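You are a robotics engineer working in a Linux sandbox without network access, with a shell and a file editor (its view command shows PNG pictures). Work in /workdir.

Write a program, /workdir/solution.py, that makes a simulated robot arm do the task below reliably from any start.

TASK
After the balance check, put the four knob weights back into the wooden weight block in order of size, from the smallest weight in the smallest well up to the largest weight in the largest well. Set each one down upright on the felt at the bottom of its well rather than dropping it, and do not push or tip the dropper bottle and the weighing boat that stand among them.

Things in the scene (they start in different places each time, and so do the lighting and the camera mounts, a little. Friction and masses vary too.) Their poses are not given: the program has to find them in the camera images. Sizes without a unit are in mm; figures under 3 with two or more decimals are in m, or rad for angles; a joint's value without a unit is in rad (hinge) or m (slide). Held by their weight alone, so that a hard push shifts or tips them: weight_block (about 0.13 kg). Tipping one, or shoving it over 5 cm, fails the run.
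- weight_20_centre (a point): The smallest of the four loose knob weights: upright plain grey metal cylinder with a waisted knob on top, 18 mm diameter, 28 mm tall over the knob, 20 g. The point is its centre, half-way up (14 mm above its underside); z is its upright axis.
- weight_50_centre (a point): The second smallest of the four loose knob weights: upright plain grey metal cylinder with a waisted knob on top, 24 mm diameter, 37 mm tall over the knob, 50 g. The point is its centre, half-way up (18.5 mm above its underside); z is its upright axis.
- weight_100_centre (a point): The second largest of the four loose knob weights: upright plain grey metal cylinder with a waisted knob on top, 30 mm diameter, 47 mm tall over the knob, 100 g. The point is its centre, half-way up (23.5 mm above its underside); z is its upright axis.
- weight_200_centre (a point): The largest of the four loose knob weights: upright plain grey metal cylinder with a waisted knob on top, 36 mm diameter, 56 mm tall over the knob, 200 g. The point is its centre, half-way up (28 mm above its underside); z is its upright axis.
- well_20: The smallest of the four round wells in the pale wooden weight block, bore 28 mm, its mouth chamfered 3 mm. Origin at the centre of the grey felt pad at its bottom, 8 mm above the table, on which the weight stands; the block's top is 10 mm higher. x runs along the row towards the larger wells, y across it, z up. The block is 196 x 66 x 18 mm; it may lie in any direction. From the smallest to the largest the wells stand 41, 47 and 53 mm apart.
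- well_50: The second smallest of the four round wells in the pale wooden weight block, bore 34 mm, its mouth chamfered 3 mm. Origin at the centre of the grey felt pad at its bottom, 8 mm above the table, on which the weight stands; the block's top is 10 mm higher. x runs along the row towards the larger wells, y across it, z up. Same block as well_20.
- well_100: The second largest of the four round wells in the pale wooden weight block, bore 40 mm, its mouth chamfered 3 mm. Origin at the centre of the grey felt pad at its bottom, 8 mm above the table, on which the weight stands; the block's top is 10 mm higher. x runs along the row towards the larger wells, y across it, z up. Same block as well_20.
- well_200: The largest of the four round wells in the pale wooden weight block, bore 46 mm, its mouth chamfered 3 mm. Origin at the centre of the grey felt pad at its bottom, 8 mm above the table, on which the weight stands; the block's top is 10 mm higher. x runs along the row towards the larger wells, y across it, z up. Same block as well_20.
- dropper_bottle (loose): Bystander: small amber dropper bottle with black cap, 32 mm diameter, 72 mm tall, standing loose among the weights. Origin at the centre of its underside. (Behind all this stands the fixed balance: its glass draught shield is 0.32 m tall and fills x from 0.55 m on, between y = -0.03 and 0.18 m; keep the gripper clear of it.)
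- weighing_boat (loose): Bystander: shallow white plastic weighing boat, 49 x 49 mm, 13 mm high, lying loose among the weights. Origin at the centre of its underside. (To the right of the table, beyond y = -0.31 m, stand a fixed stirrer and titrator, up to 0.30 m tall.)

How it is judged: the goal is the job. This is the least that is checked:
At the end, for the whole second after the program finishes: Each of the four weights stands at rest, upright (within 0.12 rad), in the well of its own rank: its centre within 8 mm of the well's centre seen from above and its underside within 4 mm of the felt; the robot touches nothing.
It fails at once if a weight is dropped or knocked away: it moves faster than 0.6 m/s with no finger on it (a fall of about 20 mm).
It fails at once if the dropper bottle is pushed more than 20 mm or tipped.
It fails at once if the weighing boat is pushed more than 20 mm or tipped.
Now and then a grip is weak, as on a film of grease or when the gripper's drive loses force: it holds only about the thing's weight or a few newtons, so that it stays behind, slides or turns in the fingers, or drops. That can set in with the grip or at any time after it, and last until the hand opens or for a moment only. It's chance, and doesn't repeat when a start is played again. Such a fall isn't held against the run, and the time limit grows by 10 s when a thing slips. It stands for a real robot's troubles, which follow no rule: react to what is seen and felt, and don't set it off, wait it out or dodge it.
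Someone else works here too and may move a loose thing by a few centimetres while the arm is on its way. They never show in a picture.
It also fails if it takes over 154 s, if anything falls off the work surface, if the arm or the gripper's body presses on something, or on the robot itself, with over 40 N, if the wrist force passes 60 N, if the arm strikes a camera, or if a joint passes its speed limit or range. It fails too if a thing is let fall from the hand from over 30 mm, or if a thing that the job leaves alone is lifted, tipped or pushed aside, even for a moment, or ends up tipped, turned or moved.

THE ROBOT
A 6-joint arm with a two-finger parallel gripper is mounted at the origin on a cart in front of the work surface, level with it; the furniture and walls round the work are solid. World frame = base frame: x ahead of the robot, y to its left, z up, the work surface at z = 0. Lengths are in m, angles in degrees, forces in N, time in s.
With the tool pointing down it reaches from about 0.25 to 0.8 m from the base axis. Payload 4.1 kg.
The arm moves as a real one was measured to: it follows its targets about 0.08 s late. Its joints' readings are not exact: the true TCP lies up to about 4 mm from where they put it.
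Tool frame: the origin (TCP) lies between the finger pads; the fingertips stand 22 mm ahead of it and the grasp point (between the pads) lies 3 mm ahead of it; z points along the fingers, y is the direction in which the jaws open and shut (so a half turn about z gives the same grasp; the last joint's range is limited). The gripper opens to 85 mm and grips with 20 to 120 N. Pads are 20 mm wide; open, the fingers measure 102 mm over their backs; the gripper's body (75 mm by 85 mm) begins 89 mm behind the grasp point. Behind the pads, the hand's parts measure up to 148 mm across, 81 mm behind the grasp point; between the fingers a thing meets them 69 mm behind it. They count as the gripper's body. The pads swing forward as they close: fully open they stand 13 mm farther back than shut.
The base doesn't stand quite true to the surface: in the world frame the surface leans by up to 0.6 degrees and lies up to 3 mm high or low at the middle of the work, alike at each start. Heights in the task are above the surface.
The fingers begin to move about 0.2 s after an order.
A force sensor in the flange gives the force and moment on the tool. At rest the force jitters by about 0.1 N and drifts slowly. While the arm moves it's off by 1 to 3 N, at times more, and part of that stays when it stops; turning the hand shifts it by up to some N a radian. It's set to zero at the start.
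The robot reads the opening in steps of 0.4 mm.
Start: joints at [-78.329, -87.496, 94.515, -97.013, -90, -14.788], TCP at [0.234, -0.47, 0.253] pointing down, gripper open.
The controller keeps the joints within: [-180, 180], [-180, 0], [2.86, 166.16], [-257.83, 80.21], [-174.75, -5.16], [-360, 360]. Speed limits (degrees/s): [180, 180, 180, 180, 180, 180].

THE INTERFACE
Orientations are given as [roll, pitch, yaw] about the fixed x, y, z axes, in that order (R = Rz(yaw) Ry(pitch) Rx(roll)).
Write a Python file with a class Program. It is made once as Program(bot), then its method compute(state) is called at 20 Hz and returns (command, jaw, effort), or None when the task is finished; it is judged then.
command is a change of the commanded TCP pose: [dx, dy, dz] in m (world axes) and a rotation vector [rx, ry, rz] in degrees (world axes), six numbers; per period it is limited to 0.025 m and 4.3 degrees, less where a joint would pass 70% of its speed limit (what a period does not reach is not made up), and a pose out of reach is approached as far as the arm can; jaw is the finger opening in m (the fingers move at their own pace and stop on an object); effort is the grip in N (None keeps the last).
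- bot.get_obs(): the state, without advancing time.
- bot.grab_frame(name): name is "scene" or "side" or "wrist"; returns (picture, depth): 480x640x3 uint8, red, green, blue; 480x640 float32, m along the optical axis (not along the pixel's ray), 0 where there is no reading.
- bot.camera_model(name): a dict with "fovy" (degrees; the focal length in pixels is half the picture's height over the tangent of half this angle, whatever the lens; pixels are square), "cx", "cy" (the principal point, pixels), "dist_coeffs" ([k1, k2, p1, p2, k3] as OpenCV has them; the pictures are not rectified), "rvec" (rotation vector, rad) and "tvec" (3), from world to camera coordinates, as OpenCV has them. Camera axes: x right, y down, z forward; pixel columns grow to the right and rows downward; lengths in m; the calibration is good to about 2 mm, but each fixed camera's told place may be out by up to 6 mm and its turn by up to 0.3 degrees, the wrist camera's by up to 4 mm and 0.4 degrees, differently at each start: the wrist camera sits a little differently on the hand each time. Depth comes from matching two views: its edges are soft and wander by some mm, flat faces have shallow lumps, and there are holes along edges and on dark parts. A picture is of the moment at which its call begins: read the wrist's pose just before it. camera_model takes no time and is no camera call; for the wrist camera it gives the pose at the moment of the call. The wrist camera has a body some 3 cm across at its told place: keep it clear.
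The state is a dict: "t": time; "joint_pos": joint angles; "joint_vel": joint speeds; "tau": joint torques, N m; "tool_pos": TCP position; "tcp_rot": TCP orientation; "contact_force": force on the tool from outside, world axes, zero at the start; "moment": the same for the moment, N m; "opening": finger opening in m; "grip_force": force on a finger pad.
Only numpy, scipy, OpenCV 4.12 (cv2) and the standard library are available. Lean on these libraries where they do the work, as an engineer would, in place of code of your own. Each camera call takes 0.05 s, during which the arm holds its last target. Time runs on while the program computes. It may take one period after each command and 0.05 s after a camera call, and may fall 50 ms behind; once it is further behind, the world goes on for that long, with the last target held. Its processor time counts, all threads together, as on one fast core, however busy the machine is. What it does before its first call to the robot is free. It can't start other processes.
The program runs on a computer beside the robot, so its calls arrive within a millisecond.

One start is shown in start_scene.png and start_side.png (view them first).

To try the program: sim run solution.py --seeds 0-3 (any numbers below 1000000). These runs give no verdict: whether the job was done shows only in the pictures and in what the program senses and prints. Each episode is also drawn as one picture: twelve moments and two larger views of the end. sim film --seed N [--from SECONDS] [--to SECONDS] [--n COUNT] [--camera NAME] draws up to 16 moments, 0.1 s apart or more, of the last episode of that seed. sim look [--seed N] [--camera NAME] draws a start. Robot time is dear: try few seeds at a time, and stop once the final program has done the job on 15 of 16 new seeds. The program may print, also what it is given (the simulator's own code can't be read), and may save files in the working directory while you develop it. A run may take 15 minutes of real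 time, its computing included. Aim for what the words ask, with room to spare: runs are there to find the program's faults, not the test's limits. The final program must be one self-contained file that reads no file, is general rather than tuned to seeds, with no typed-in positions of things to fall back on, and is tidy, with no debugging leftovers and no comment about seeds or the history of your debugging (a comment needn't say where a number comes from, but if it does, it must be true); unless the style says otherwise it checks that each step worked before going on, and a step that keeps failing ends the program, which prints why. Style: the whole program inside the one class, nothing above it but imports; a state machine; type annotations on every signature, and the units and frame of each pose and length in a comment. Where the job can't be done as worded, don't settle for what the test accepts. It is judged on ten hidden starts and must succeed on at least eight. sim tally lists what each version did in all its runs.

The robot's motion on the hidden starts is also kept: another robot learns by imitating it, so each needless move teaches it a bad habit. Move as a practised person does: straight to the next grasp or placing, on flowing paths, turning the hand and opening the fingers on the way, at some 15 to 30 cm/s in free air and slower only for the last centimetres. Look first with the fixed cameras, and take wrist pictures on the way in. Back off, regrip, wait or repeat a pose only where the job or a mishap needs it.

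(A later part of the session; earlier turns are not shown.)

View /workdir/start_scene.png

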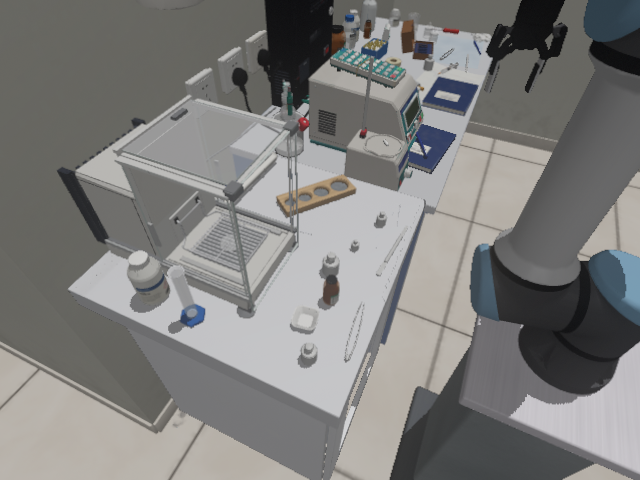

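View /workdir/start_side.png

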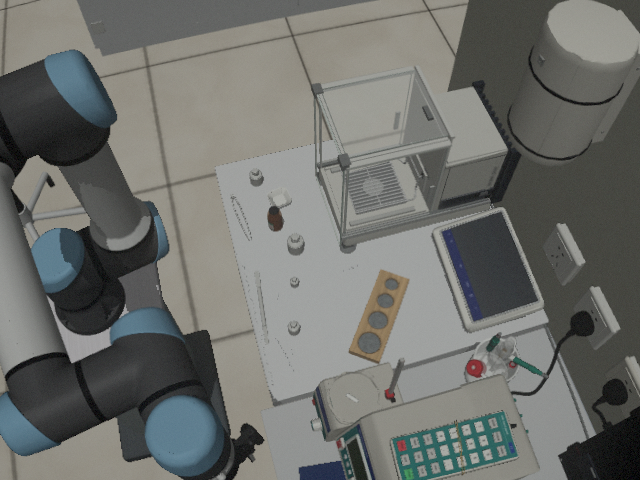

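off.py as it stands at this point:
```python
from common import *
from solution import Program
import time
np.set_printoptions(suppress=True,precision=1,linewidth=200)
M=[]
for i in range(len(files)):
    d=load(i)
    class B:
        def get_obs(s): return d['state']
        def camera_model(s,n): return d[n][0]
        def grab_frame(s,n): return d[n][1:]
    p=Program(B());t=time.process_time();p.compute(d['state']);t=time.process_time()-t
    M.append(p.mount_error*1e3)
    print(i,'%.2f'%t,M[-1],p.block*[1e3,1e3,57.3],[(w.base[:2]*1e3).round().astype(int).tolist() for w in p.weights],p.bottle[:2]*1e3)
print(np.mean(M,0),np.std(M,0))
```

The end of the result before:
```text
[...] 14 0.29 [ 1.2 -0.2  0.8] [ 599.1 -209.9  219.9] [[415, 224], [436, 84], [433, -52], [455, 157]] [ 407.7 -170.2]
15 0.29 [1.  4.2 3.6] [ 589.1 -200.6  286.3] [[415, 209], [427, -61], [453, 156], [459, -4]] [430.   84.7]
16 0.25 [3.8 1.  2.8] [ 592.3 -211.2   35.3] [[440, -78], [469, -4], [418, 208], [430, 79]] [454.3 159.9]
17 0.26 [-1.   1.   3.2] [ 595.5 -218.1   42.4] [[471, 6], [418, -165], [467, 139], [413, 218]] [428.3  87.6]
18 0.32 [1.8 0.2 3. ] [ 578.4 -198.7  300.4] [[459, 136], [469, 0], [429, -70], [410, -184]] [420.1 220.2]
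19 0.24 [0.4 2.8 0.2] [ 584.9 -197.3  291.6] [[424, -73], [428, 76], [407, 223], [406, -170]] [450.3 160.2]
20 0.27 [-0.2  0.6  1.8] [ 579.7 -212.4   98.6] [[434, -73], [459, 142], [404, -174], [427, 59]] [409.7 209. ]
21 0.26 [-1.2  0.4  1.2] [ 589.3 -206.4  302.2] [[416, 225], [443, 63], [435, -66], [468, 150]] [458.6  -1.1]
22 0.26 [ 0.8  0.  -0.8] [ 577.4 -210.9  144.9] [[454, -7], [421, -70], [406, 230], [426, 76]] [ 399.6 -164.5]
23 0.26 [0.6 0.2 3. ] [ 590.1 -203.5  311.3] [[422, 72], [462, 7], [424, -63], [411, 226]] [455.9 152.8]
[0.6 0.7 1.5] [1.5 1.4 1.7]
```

```bash
cd /workdir; cat > go.sh <<'E'
cat solution.py devtail.py $2 > dev.py; sim run dev.py --seeds $1 | tee last.txt
E
time bash go.sh 0-1; for i in $(grep -oP 'id \K\d+' last.txt); do cat data/log_$i.txt; done
```

```text
seed 0: ran (18.6 s, 0.05 s of it while the program computed)
  peaks (forces smoothed over 0.04 s; joint_speed as a share of its limit): {'wrist_N': 5.65, 'joint_speed': 0.33}
  printed:
    id 898187
    4.7 s: the 20 g weight was not gripped by its body
    7.1 s: the 20 g weight was not gripped by its body
    9.6 s: the 20 g weight was not gripped by its body
    12.0 s: the 20 g weight was not gripped by its body
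    14.4 s: the 20 g weight was not gripped by its body
    16.9 s: the 20 g weight was not gripped by its body
    Stopped: the 20 g weight is not in its well after 6 tries.
seed 1: ran (17.99 s, 0.09 s of it while the program computed)
  peaks (forces smoothed over 0.04 s; joint_speed as a share of its limit): {'wrist_N': 6.68, 'joint_speed': 0.32}
  printed:
    id 069546
    4.0 s: the 20 g weight was not gripped by its body
    6.4 s: the 20 g weight was not gripped by its body
    8.9 s: the 20 g weight was not gripped by its body
    11.3 s: the 20 g weight was not gripped by its body
    13.8 s: the 20 g weight was not gripped by its body
    16.2 s: the 20 g weight was not gripped by its body
    Stopped: the 20 g weight is not in its well after 6 tries.
seed 0 drawn, picture: /workdir/pics/film_27_0.png
seed 1 drawn, picture: /workdir/pics/film_27_1.png
2 run
0.00  plan [453.4 157.6  40. ] zmax 0.253 len 0.721 T 3.39 [-180.0, 0.0, -94.0]
0.00 mount [ 3.8 -0.4  1.6]
0.00 _state_approach 0 [ 233.9 -470.   253.2] open 85.6 gf 0.0 fz 0.0 
2.65   look [427.5  83.  107.8] seen [3] w [453.4 157.6   4.5]  blk False [ 579.  -133.6    6. ] boat False
2.90   look [442.6 126.3  90.7] seen [3] w [453.4 157.6   4.5]  blk False [ 579.  -133.6    6. ] boat False
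3.20   look [452.5 154.8  71. ] seen [0, 3] w [462.5 151.8   4.2]  blk False [ 579.  -133.6    6. ] boat False
3.60 _state_grip 0 [461.9 152.1  47.1] open 42.0 gf 0.0 fz -0.7 
4.65 _state_search 0 [462.7 151.8  39.9] open 14.1 gf 41.4 fz 4.1 
5.05   look [462.5 151.8  39.7] seen [0, 3] w [462.2 151.5   4. ]  blk False [ 579.  -133.6    6. ] boat False
5.05  plan [462.2 151.5  39.5] zmax 0.068 len 0.057 T 1.01 [180.0, 0.0, -94.0]
5.05 _state_approach 0 [462.5 151.8  39.7] open 41.3 gf 0.0 fz 0.2 
5.60   look [462.5 151.5  67.8] seen [0, 3] w [462.4 151.2   4.1]  blk False [ 579.  -133.6    6. ] boat False
6.05 _state_grip 0 [462.4 151.3  45.9] open 42.0 gf 0.0 fz 0.2 
7.10 _state_search 0 [462.6 151.3  39.8] open 14.1 gf 41.4 fz 3.9 
7.50   look [462.4 151.2  39.6] seen [0, 3] w [462.  151.8   4. ]  blk False [ 579.  -133.6    6. ] boat False
7.50  plan [462.  151.8  39.5] zmax 0.068 len 0.058 T 1.01 [180.0, 0.0, -94.0]
7.50 _state_approach 0 [462.4 151.2  39.6] open 41.3 gf 0.0 fz 0.1 
8.05   look [462.4 151.8  67.8] seen [0, 3] w [462.3 151.5   4.1]  blk False [ 579.  -133.6    6. ] boat False
8.50 _state_grip 0 [462.3 151.5  45.9] open 42.0 gf 0.0 fz 0.0 
9.55 _state_search 0 [462.5 151.5  39.9] open 14.1 gf 41.4 fz 4.2 
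9.95   look [462.3 151.5  39.6] seen [0, 3] w [462.1 151.5   4. ]  blk False [ 579.  -133.6    6. ] boat False
9.95  plan [462.1 151.5  39.5] zmax 0.068 len 0.058 T 1.01 [180.0, 0.0, -94.0]
9.95 _state_approach 0 [462.3 151.5  39.6] open 41.3 gf 0.0 fz 0.7 
10.50   look [462.4 151.6  67.8] seen [0, 3] w [462.3 151.5   4.1]  blk False [ 579.  -133.6    6. ] boat False
10.95 _state_grip 0 [462.3 151.5  46. ] open 42.0 gf 0.0 fz -0.4 
12.00 _state_search 0 [462.5 151.6  39.8] open 14.1 gf 41.4 fz 3.8 
12.40   look [462.3 151.6  39.6] seen [0, 3] w [462.4 152.    4. ]  blk False [ 579.  -133.6    6. ] boat False
12.40  plan [462.4 152.   39.5] zmax 0.068 len 0.058 T 1.01 [180.0, 0.0, -94.0]
12.40 _state_approach 0 [462.3 151.6  39.6] open 41.3 gf 0.0 fz 0.2 
12.95   look [462.7 152.   67.8] seen [0, 3] w [461.9 152.    4.1]  blk False [ 579.  -133.6    6. ] boat False
13.40 _state_grip 0 [461.9 152.   45.9] open 42.0 gf 0.0 fz 0.2 
14.45 _state_search 0 [462.1 152.   39.8] open 14.1 gf 41.4 fz 4.2 
14.85   look [461.9 152.   39.6] seen [0, 3] w [461.7 151.7   4. ]  blk False [ 579.  -133.6    6. ] boat False
14.85  plan [461.7 151.7  39.5] zmax 0.068 len 0.058 T 1.01 [180.0, 0.0, -94.0]
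14.85 _state_approach 0 [461.9 152.   39.6] open 41.3 gf 0.0 fz 0.3 
15.40   look [462.  151.7  67.8] seen [0, 3] w [461.9 151.7   4.1]  blk False [ 579.  -133.6    6. ] boat False
15.85 _state_grip 0 [461.9 151.7  46. ] open 42.0 gf 0.0 fz 0.4 
16.85 _state_search 0 [462.1 151.7  39.8] open 14.1 gf 41.4 fz 4.3 
17.25   look [461.9 151.7  39.6] seen [0, 3] w [462.  151.4   4. ]  blk False [ 579.  -133.6    6. ] boat False
17.25 None 0 [461.9 151.7  39.6] open 41.3 gf 0.0 fz 0.3 
0.00  plan [439.  -73.2  32.8] zmax 0.253 len 0.518 T 2.66 [-180.0, 0.0, -94.0]
0.00 mount [1.8 3.4 0.8]
0.00 _state_approach 0 [ 233.9 -470.   253.2] open 85.6 gf 0.0 fz 0.0 
1.99   look [ 408.9 -131.8  107.6] seen [2] w [439.  -73.2  -2.7]  blk True [ 611.2 -125.6   11.3] boat False
2.24   look [427.7 -95.3  85.5] seen [0, 2] w [440.1 -75.7   1.5]  blk True [ 611.1 -125.2   11.1] boat False
2.49   look [438.3 -78.1  69.4] seen [0, 2] w [440.7 -75.4   1.4]  blk False [ 611.1 -125.2   11.1] boat False
2.94 _state_grip 0 [440.6 -75.4  43.2] open 42.0 gf 0.0 fz 0.5 
3.99 _state_search 0 [440.9 -75.5  37.1] open 14.1 gf 41.3 fz 5.0 
4.39   look [440.7 -75.4  36.9] seen [0, 2] w [440.5 -75.8   1.3]  blk False [ 611.1 -125.2   11.1] boat False
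4.39  plan [440.5 -75.8  36.8] zmax 0.066 len 0.058 T 1.01 [180.0, 0.0, -94.0]
4.39 _state_approach 0 [440.7 -75.4  36.9] open 41.3 gf 0.0 fz 0.1 
4.94   look [440.8 -75.9  65.1] seen [0, 2] w [440.7 -75.4   1.4]  blk False [ 611.1 -125.2   11.1] boat False
5.39 _state_grip 0 [440.6 -75.4  43.2] open 42.0 gf 0.0 fz 0.2 
6.44 _state_search 0 [440.8 -75.5  37.1] open 14.1 gf 41.4 fz 5.1 
6.84   look [440.7 -75.4  36.9] seen [0, 2] w [440.8 -75.7   1.3]  blk False [ 611.1 -125.2   11.1] boat False
6.84  plan [440.8 -75.7  36.8] zmax 0.066 len 0.058 T 1.01 [180.0, 0.0, -94.0]
6.84 _state_approach 0 [440.7 -75.4  36.9] open 41.3 gf 0.0 fz 0.5 
7.39   look [441.1 -75.8  65.1] seen [0, 2] w [440.9 -75.7   1.4]  blk False [ 611.1 -125.2   11.1] boat False
7.84 _state_grip 0 [440.9 -75.7  43.2] open 42.0 gf 0.0 fz 0.4 
8.89 _state_search 0 [441.1 -75.8  37.1] open 14.1 gf 41.3 fz 5.8 
9.29   look [440.9 -75.7  36.9] seen [0, 2] w [441.  -75.5   1.3]  blk False [ 611.1 -125.2   11.1] boat False
9.29  plan [441.  -75.5  36.8] zmax 0.066 len 0.058 T 1.01 [180.0, 0.0, -94.0]
9.29 _state_approach 0 [440.9 -75.7  36.9] open 41.3 gf 0.0 fz 1.1 
9.84   look [441.3 -75.6  65.1] seen [0, 2] w [440.6 -75.3   1.4]  blk False [ 611.1 -125.2   11.1] boat False
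10.29 _state_grip 0 [440.6 -75.3  43.2] open 42.0 gf 0.0 fz 0.4 
11.34 _state_search 0 [440.8 -75.4  37.1] open 14.1 gf 41.3 fz 4.9 
11.74   look [440.6 -75.3  36.9] seen [0, 2] w [440.5 -75.5   1.3]  blk False [ 611.1 -125.2   11.1] boat False
11.74  plan [440.5 -75.5  36.8] zmax 0.066 len 0.058 T 1.01 [180.0, 0.0, -94.0]
11.74 _state_approach 0 [440.6 -75.3  36.9] open 41.3 gf 0.0 fz 0.3 
12.29   look [440.8 -75.6  65.1] seen [0, 2] w [440.5 -75.3   1.4]  blk False [ 611.1 -125.2   11.1] boat False
12.74 _state_grip 0 [440.5 -75.3  43.2] open 42.0 gf 0.0 fz 1.1 
13.79 _state_search 0 [440.7 -75.4  37.1] open 14.1 gf 41.3 fz 5.1 
14.19   look [440.5 -75.3  36.9] seen [0, 2] w [440.7 -76.3   1.3]  blk False [ 611.1 -125.2   11.1] boat False
14.19  plan [440.7 -76.3  36.8] zmax 0.066 len 0.058 T 1.01 [180.0, 0.0, -94.0]
14.19 _state_approach 0 [440.5 -75.3  36.9] open 41.3 gf 0.0 fz 1.0 
14.74   look [441.  -76.3  65.1] seen [0, 2] w [440.6 -75.6   1.4]  blk False [ 611.1 -125.2   11.1] boat False
15.19 _state_grip 0 [440.6 -75.6  43.1] open 42.0 gf 0.0 fz -0.2 
16.24 _state_search 0 [440.8 -75.7  37.1] open 14.1 gf 41.4 fz 5.4 
16.64   look [440.6 -75.6  36.9] seen [0, 2] w [440.9 -75.9   1.3]  blk False [ 611.1 -125.2   11.1] boat False
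16.64 None 0 [440.6 -75.6  36.9] open 41.3 gf 0.0 fz 0.3 

real	0m51.964s
user	0m0.059s
sys	0m0.002s
```

```bash
cd /workdir; sim film --seed 1 --from 3.2 --to 4.0 --n 4 --camera wrist; python3 - <<'E'
import pickle,numpy as np
L,F=pickle.load(open('/workdir/data/run_069546.pkl','rb'))
for a,s,p,dt in L:
    if 2.8<s['t']<4.5: print(a,round(s['t'],2),round(s['opening']*1e3,1),round(s['grip_force'],1),s['contact_force'].round(1),round(dt,3))
E
```

```text
picture: /workdir/pics/part_0_1.png
_state_approach 2.84 42.0 0.0 [-2.1 -0.4  0.4] 0.0
_state_approach 2.89 42.0 0.0 [-2.5 -0.6  0.6] 0.0
_state_approach 2.94 42.0 0.0 [-2.9 -0.5  0.5] 0.0
_state_grip 2.99 42.0 0.0 [-2.4 -0.8  0.2] 0.0
_state_grip 3.04 42.0 0.0 [-2.  -0.6  0.2] 0.0
_state_grip 3.09 42.0 0.0 [-2.3 -0.1 -0. ] 0.0
_state_grip 3.14 42.0 0.0 [-1.9 -0.2  0. ] 0.0
_state_grip 3.19 35.9 0.0 [-1.8 -0.5 -0.1] 0.001
_state_grip 3.24 28.7 0.0 [-2.  -0.2  0.6] 0.0
_state_grip 3.29 21.0 0.0 [-1.5 -0.   0.2] 0.0
_state_grip 3.34 14.1 41.0 [-5.9  1.4 13.9] 0.0
_state_grip 3.39 14.1 41.4 [-3.1  0.1  5. ] 0.0
_state_grip 3.44 14.1 41.3 [-3.2  0.   4.9] 0.002
_state_grip 3.49 14.1 41.3 [-2.9 -0.1  5. ] 0.001
_state_grip 3.54 14.1 41.3 [-3.1  0.   4.6] 0.0
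_state_grip 3.59 14.1 41.3 [-3.   0.2  4.9] 0.0
_state_grip 3.64 14.1 41.3 [-2.7  0.2  4.9] 0.001
_state_grip 3.69 14.1 41.3 [-3.  -0.2  5.1] 0.0
_state_grip 3.74 14.1 41.3 [-3.   0.2  5.1] 0.0
_state_grip 3.79 14.1 41.3 [-3.   0.3  4.8] 0.0
_state_grip 3.84 14.1 41.3 [-3.  -0.2  5.2] 0.001
_state_grip 3.89 14.1 41.3 [-2.8 -0.1  5. ] 0.0
_state_grip 3.94 14.1 41.3 [-2.9  0.1  5. ] 0.001
_state_grip 3.99 14.1 41.3 [-3.1  0.1  5. ] 0.0
_state_search 4.04 14.1 41.3 [-3.2  0.2  5.1] 0.0
_state_search 4.09 14.1 41.3 [-3.1  0.4  4.9] 0.0
_state_search 4.14 14.1 41.3 [-3.1  0.3  5. ] 0.0
_state_search 4.19 14.1 41.3 [-3.2  0.   5. ] 0.001
_state_search 4.24 20.2 0.0 [-2.2  0.1  0.2] 0.0
_state_search 4.29 27.5 0.0 [-2.4 -0.1  0. ] 0.0
_state_search 4.34 35.1 0.0 [-2.3 -0.3 -0. ] 0.0
_state_search 4.39 41.3 0.0 [-2.5 -0.3  0.1] 0.047
_state_approach 4.49 42.0 0.0 [-2.4  0.   0. ] 0.0
```

View /workdir/pics/part_0_1.png

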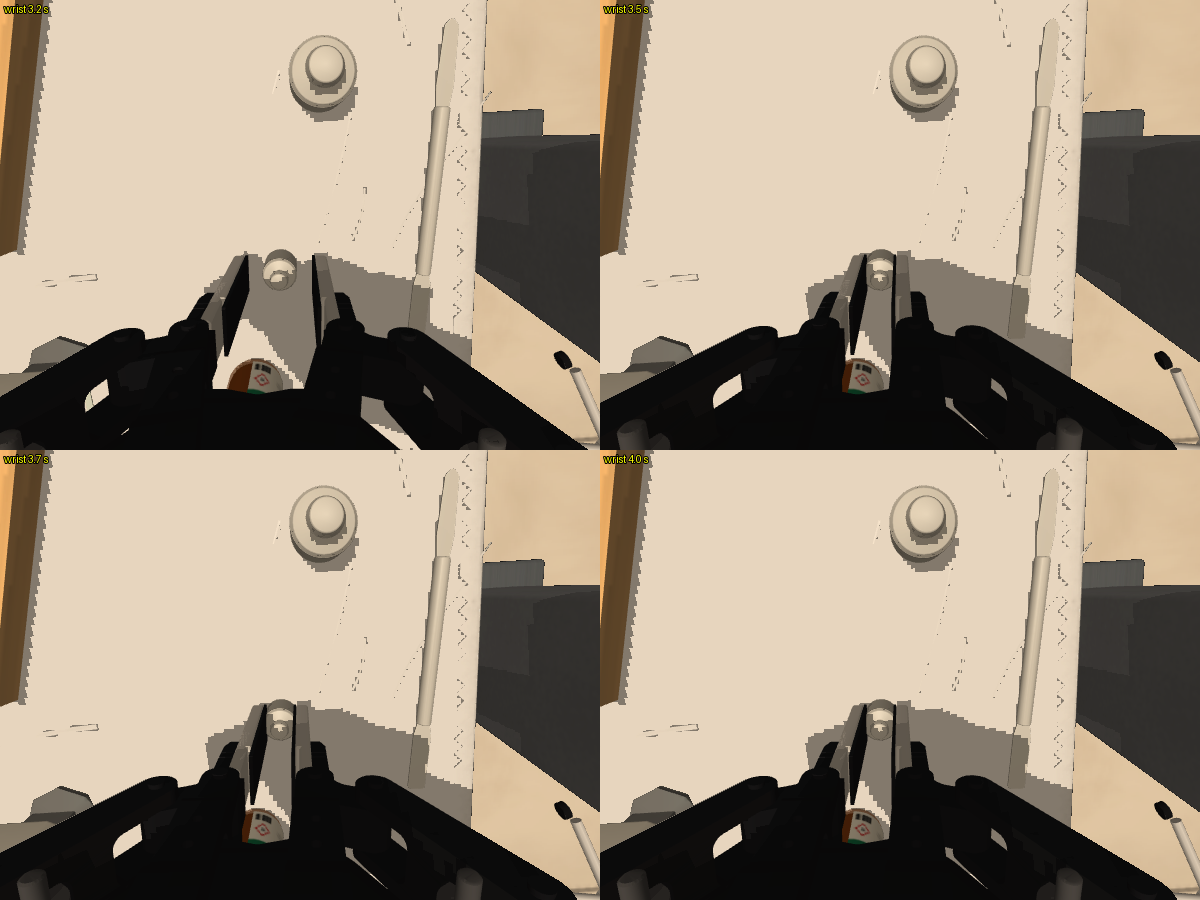

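```bash
cd /workdir; cat > t1.py <<'E'
Dev=Program
class Program(Dev):
    g=None
    def to(s,p,T):
        a=s.position.copy();n=int(T/.05)
        for i in range(1,n+1): s.position=a+(p-a)*s._ease(i/n);yield
    def seq(s):
        b=s.weights[0].base.copy();s.jaw=.04
        for h,e in ((.0135,20),(.0135,40),(.008,20),(.008,40),(.011,40),(.016,40),(.019,40),(.022,40)):
            s.EFFORT=e;p=b+[0,0,h+.022];yield from s.to(p,.4);s.jaw=0;yield from s.to(p,.7)
            print(h,e,s.obs['opening'],s.obs['grip_force'],s.obs['contact_force'].round(1));s.jaw=.034;yield from s.to(p,.4)
        yield from s.to(b+[0,0,.07],.5);q=b+[.04,0,0];yield from s.to(q+[0,0,.06],.7);s.jaw=0.014;yield from s.to(q+[0,0,.06],.4)
        v=s._view('wrist');q=s._on_table(q,v.plane);yield from s.to(q+[0,0,.027],.7);yield from s.to(q+[0,0,.027],.3);f=s.obs['contact_force'][2]
        while s.obs['contact_force'][2]-f<2: s.position=s.position-[0,0,.0002];yield
        print('touch',s.obs['tool_pos'][2]-q[2],s.obs['contact_force'][2]-f,s.mount_error);s.state=None;yield
    def _state_grip(s):
        s.g=s.g or s.seq();next(s.g)
E
bash go.sh 1-3 t1.py
```

```text
seed 1: ran (28.49 s, 0.14 s of it while the program computed)
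  peaks (forces smoothed over 0.04 s; joint_speed as a share of its limit): {'wrist_N': 9.5, 'joint_speed': 0.35}
  printed:
    id 069546
    3.4 s: the 20 g weight is not where it was
    0.0135 20 0.015662000000000002 22.188626951538026 [-2.6 -0.6  3.9]
    0.0135 40 0.014134 41.47382698953152 [-2.9 -0.1  5.6]
    0.008 20 0.016044 22.21427251235582 [-2.5 -0.6  2.8]
    0.008 40 0.014516000000000001 40.711630918085575 [-3.  -0.7  5. ]
    0.011 40 0.014516000000000001 40.78642342239618 [-3.4 -0.4  4.9]
    0.016 40 0.014134 41.876602694392204 [-3.3 -0.5  4.6]
    0.019 40 0.013752 41.28733813762665 [-2.9 -0.3  5.1]
    0.022 40 0.01337 40.56127533316612 [-3.3 -0.1  5.1]
    touch 0.022604033243308064 5.9692895053371 [0.0018 0.0034 0.0008]
seed 2: stopped at 19.12 s: the arm or the gripper's body pressed on something with over 40 N (gripper body on analytical_balance_c7) (19.12 s, 0.12 s of it while the program computed)
  peaks (forces smoothed over 0.04 s; joint_speed as a share of its limit): {'wrist_N': 41.17, 'joint_speed': 0.33}; upsets: ['weight_20 was moved 19 mm at 2.1 s']
  printed:
    id 414644
    3.0 s: the 20 g weight is not where it was
    0.0135 20 0.015662000000000002 22.242493922822177 [-1.5 -0.6  3.5]
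    0.0135 40 0.014134 41.259127110242844 [-2.1 -1.2  5.6]
    0.008 20 0.016044 22.284123455174267 [-1.2 -0.7  3.2]
    0.008 40 0.014516000000000001 40.7516048848629 [-1.5 -0.8  5.1]
    0.011 40 0.014516000000000001 40.69371487945318 [-1.8 -0.8  4.7]
    0.016 40 0.017572 3.607219085097313 [ 0.2 -0.8 -1.3]
    0.019 40 0.013752 41.38266384601593 [-1.7 -0.3  5.5]
    0.022 40 0.017572 3.2782964408397675 [-0.7 -1.1 -0.4]
seed 3: ran (20.15 s, 0.05 s of it while the program computed)
  peaks (forces smoothed over 0.04 s; joint_speed as a share of its limit): {'wrist_N': 6.0, 'joint_speed': 0.35}; upsets: ['weight_20 was moved 25 mm at 2.1 s']
  printed:
    id 720704
    0.0135 20 0.017572 2.1784107014536858 [-0.2 -0.8 -0.2]
    0.0135 40 0.014516000000000001 41.11166127026081 [-0.5 -0.8  4.4]
    0.008 20 0.016044 22.344274261558894 [-0.5 -1.1  2.1]
    0.008 40 0.014898 40.925161354243755 [-0.6 -1.5  4.1]
    0.011 40 0.014516000000000001 40.72768986225128 [-0.1 -1.3  3.2]
    0.016 40 0.014134 41.86246007680893 [-1.  -0.9  3.2]
    0.019 40 0.013752 41.68218456208706 [-0.7 -0.9  3.7]
    0.022 40 0.01337 41.019432842731476 [-1.2 -1.1  3.2]
    touch 0.024300329079514807 2.4103929368602426 [-0.0002  0.0006  0.0028]
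seed 1 drawn, picture: /workdir/pics/film_30_1.png
seed 2 drawn, picture: /workdir/pics/film_30_2.png
seed 3 drawn, picture: /workdir/pics/film_30_3.png
3 run
```

```bash
cd /workdir; for i in $(grep -oP 'id \K\d+' last.txt); do cat data/log_$i.txt; echo; done; cat >> off.py <<'E'
Z=[]
for i in range(len(files)):
    d=load(i);s=d['state'];m,im,de=d['wrist'];Rt=Rot.from_euler('xyz',s['tcp_rot'],degrees=True).as_matrix()
    r=[]
    for sd in(-1,1):
        T=np.array([[x,sd*.0428,z] for x in np.linspace(-.003,.008,8) for z in np.linspace(-.02,-.005,10)])
        W=(T-M[i]/1e3)@Rt.T+s['tool_pos'];px=cv2.projectPoints(W,m['rvec'],m['tvec'],K(m),m['dist_coeffs'])[0][:,0].round().astype(int)
        zc=(W@cv2.Rodrigues(m['rvec'])[0].T+m['tvec'])[:,2];dd=de[px[:,1],px[:,0]];r.append(np.median((dd-zc)[dd>0])*1e3)
    Z.append([M[i][2],*r])
print(np.array(sorted(Z)).T)
E
python3 off.py | tail -4
```

```text
0.00  plan [413.  218.2  35. ] zmax 0.253 len 0.767 T 3.55 [-180.0, 0.0, -94.0]
0.00 mount [1.8 3.4 0.8]
0.00 _state_approach 0 [ 233.9 -470.   253.2] open 85.6 gf 0.0 fz 0.0 
2.89   look [392.2 137.6 103. ] seen [1, 3] w [413.  218.2  -0.5]  blk False [ 611.7 -130.5    5.9] boat True
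3.14   look [404.  183.3  86.2] seen [1, 3] w [413.  218.2  -0.5]  blk False [ 611.7 -130.5    5.9] boat True
3.44   look [412.  214.3  67.1] seen [1] w [413.  218.2  -0.5]  blk False [ 611.7 -130.5    5.9] boat True
3.44 _state_search 0 [412.  214.3  67.1] open 42.0 gf 0.0 fz 1.2 
3.64   look [412.8 218.1  57.2] seen [1] w [413.  218.2  -0.5]  blk False [ 611.7 -130.5    5.9] boat True
3.64  plan [413.  218.2 160. ] zmax 0.174 len 0.131 T 1.37 [180.0, 0.0, -94.0]
3.64 _state_hover 0 [412.8 218.1  57.2] open 42.0 gf 0.0 fz -0.9 
5.14 _state_search 0 [412.9 218.2 161.4] open 85.2 gf 0.0 fz 1.0 
5.24   look [412.9 218.2 160.1] seen [1] w [413.  218.2  -0.5]  blk False [ 611.7 -130.5    5.9] boat True
5.24  plan [ 587.1 -201.4  160. ] zmax 0.278 len 0.598 T 3.03 [180.0, 0.0, -94.0]
5.24 _state_hover 0 [412.9 218.2 160.1] open 85.2 gf 0.0 fz 0.6 
8.34 _state_search 0 [ 587.1 -201.4  162.5] open 85.2 gf 0.0 fz 0.5 
8.44   look [ 587.1 -201.4  160.4] seen [2] w [413.  218.2  -0.5]  blk True [ 611.2 -125.6   11. ] boat True
8.44  plan [ 435.  -203.3  160. ] zmax 0.182 len 0.167 T 1.44 [180.0, 0.0, -94.0]
8.44 _state_hover 0 [ 587.1 -201.4  160.4] open 85.2 gf 0.0 fz -0.2 
9.94 _state_search 0 [ 435.  -203.3  161.7] open 85.2 gf 0.0 fz -0.1 
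10.04   look [ 435.  -203.3  160.3] seen [0, 2] w [441.  -76.    1.9]  blk True [ 611.3 -125.6   11.7] boat True
10.29   look [ 435.  -203.3  160. ] seen [0, 2] w [440.  -76.6   1.9]  blk True [ 610.8 -125.7   11.6] boat True
10.29  plan [440.  -76.6  37.4] zmax 0.160 len 0.191 T 1.50 [180.0, 0.0, -94.0]
10.29 _state_approach 0 [ 435.  -203.3  160. ] open 85.2 gf 0.0 fz 0.3 
10.89   look [ 437.7 -140.1  126. ] seen [0, 2] w [440.9 -76.3   1.7]  blk True [ 611.5 -125.9   11.4] boat True
11.14   look [439.9 -97.9  99.7] seen [0, 2] w [440.8 -74.9   1.5]  blk True [ 611.9 -125.6   11. ] boat True
11.44   look [440.7 -76.2  69.6] seen [0, 2] w [440.7 -75.4   1.3]  blk False [ 611.9 -125.6   11. ] boat True
11.84 _state_grip 0 [440.7 -75.3  44.6] open 42.0 gf 0.0 fz 1.1 
27.19 None 0 [480.8 -75.4  24.3] open 14.1 gf 3.1 fz 6.7 

0.00  plan [428.3  77.6  29.7] zmax 0.253 len 0.644 T 3.11 [180.0, 0.0, -94.0]
0.00 mount [ 2.4  0.  -0.2]
0.00 _state_approach 0 [ 233.9 -470.   253.2] open 85.6 gf 0.0 fz 0.0 
2.47   look [405.   11.4  99.1] seen [] w [428.3  77.6  -5.8]  blk False [ 540.1 -141.     8.5] boat True
2.72   look [419.2  51.7  80.1] seen [] w [428.3  77.6  -5.8]  blk False [ 540.1 -141.     8.5] boat True
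2.97   look [427.   73.6  63.1] seen [] w [428.3  77.6  -5.8]  blk False [ 540.1 -141.     8.5] boat True
2.97 _state_search 0 [427.   73.6  63.1] open 42.0 gf 0.0 fz 0.7 
3.17   look [428.2  77.7  52.8] seen [] w [428.3  77.6  -5.8]  blk False [ 540.1 -141.     8.5] boat True
3.17  plan [448.9  17.3 160. ] zmax 0.171 len 0.147 T 1.37 [-180.0, 0.0, -94.0]
3.17 _state_hover 0 [428.2  77.7  52.8] open 42.0 gf 0.0 fz -0.1 
4.67 _state_search 0 [448.8  17.3 161.4] open 85.2 gf 0.0 fz 0.5 
4.77   look [448.8  17.3 160.1] seen [0, 1] w [451.8  64.8   2.4]  blk True [ 536.5 -145.1    8.9] boat True
5.02   look [448.9  17.3 160. ] seen [0, 1] w [452.2  65.2   2.4]  blk True [ 536.4 -145.3    8.9] boat True
5.02  plan [452.2  65.2  37.9] zmax 0.160 len 0.136 T 1.29 [-180.0, 0.0, -94.0]
5.02 _state_approach 0 [448.9  17.3 160. ] open 85.2 gf 0.0 fz 0.1 
5.42   look [450.1  30.  142.1] seen [0, 1] w [452.   65.3   2.2]  blk False [ 536.4 -145.3    8.9] boat True
5.67   look [451.4  54.4 105.4] seen [0, 1] w [452.1  64.7   2.1]  blk False [ 536.4 -145.3    8.9] boat True
5.97   look [452.   64.4  70.2] seen [0] w [452.3  64.3   2.1]  blk False [ 536.4 -145.3    8.9] boat True
6.37 _state_grip 0 [452.2  64.3  45.3] open 42.0 gf 0.0 fz 0.1 

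0.00  plan [409.8 216.3  37.1] zmax 0.253 len 0.764 T 3.54 [-180.0, 0.0, -94.0]
0.00 mount [-0.2  0.6  2.8]
0.00 _state_approach 0 [ 233.9 -470.   253.2] open 85.6 gf 0.0 fz 0.0 
2.80   look [390.1 138.4 104. ] seen [0, 3] w [398.6 236.1   2.7]  blk False [ 609.5 -276.9   -1.6] boat False
2.80  plan [398.6 236.1  38.2] zmax 0.098 len 0.126 T 1.10 [180.0, 0.0, -93.0]
2.95   look [396.5 165.4  95.3] seen [0, 3] w [398.2 235.    2.6]  blk False [ 609.5 -276.9   -1.6] boat False
3.20   look [398.3 208.3  92.4] seen [0] w [398.3 235.7   2.3]  blk False [ 609.5 -276.9   -1.6] boat False
3.50   look [398.3 234.7  71.3] seen [0] w [397.3 235.9   2.2]  blk False [ 609.5 -276.9   -1.6] boat False
3.95 _state_grip 0 [397.3 235.9  43.6] open 42.0 gf 0.0 fz -0.4 
18.85 None 0 [437.3 235.9  26.9] open 14.1 gf 1.3 fz 2.2 

[0.6 0.7 1.5] [1.5 1.4 1.7]
[[-1.6 -1.2 -1.2 -0.8 -0.2 -0.2  0.2  0.8  0.8  0.8  1.2  1.2  1.6  1.8  2.8  2.8  2.8  2.8  3.   3.   3.2  3.2  3.6  4.8]
 [-0.1  0.4  0.4 -0.4  0.7  0.2 -2.8  0.1  0.4 -0.5  0.6 -1.8 -3.2 -0.8 -1.  -0.1  0.8  1.4 -0.3  0.1  0.4  0.8 -0.2  0.4]
 [-2.2  2.   0.8 -0.9 -1.9  0.7 -0.6  2.1 -0.5  2.2 -0.8  0.  -0.6  0.7  0.8  0.6 -0.2 -0.8 -0.  -0.3  1.8  0.2 -1.1  0.8]]
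```

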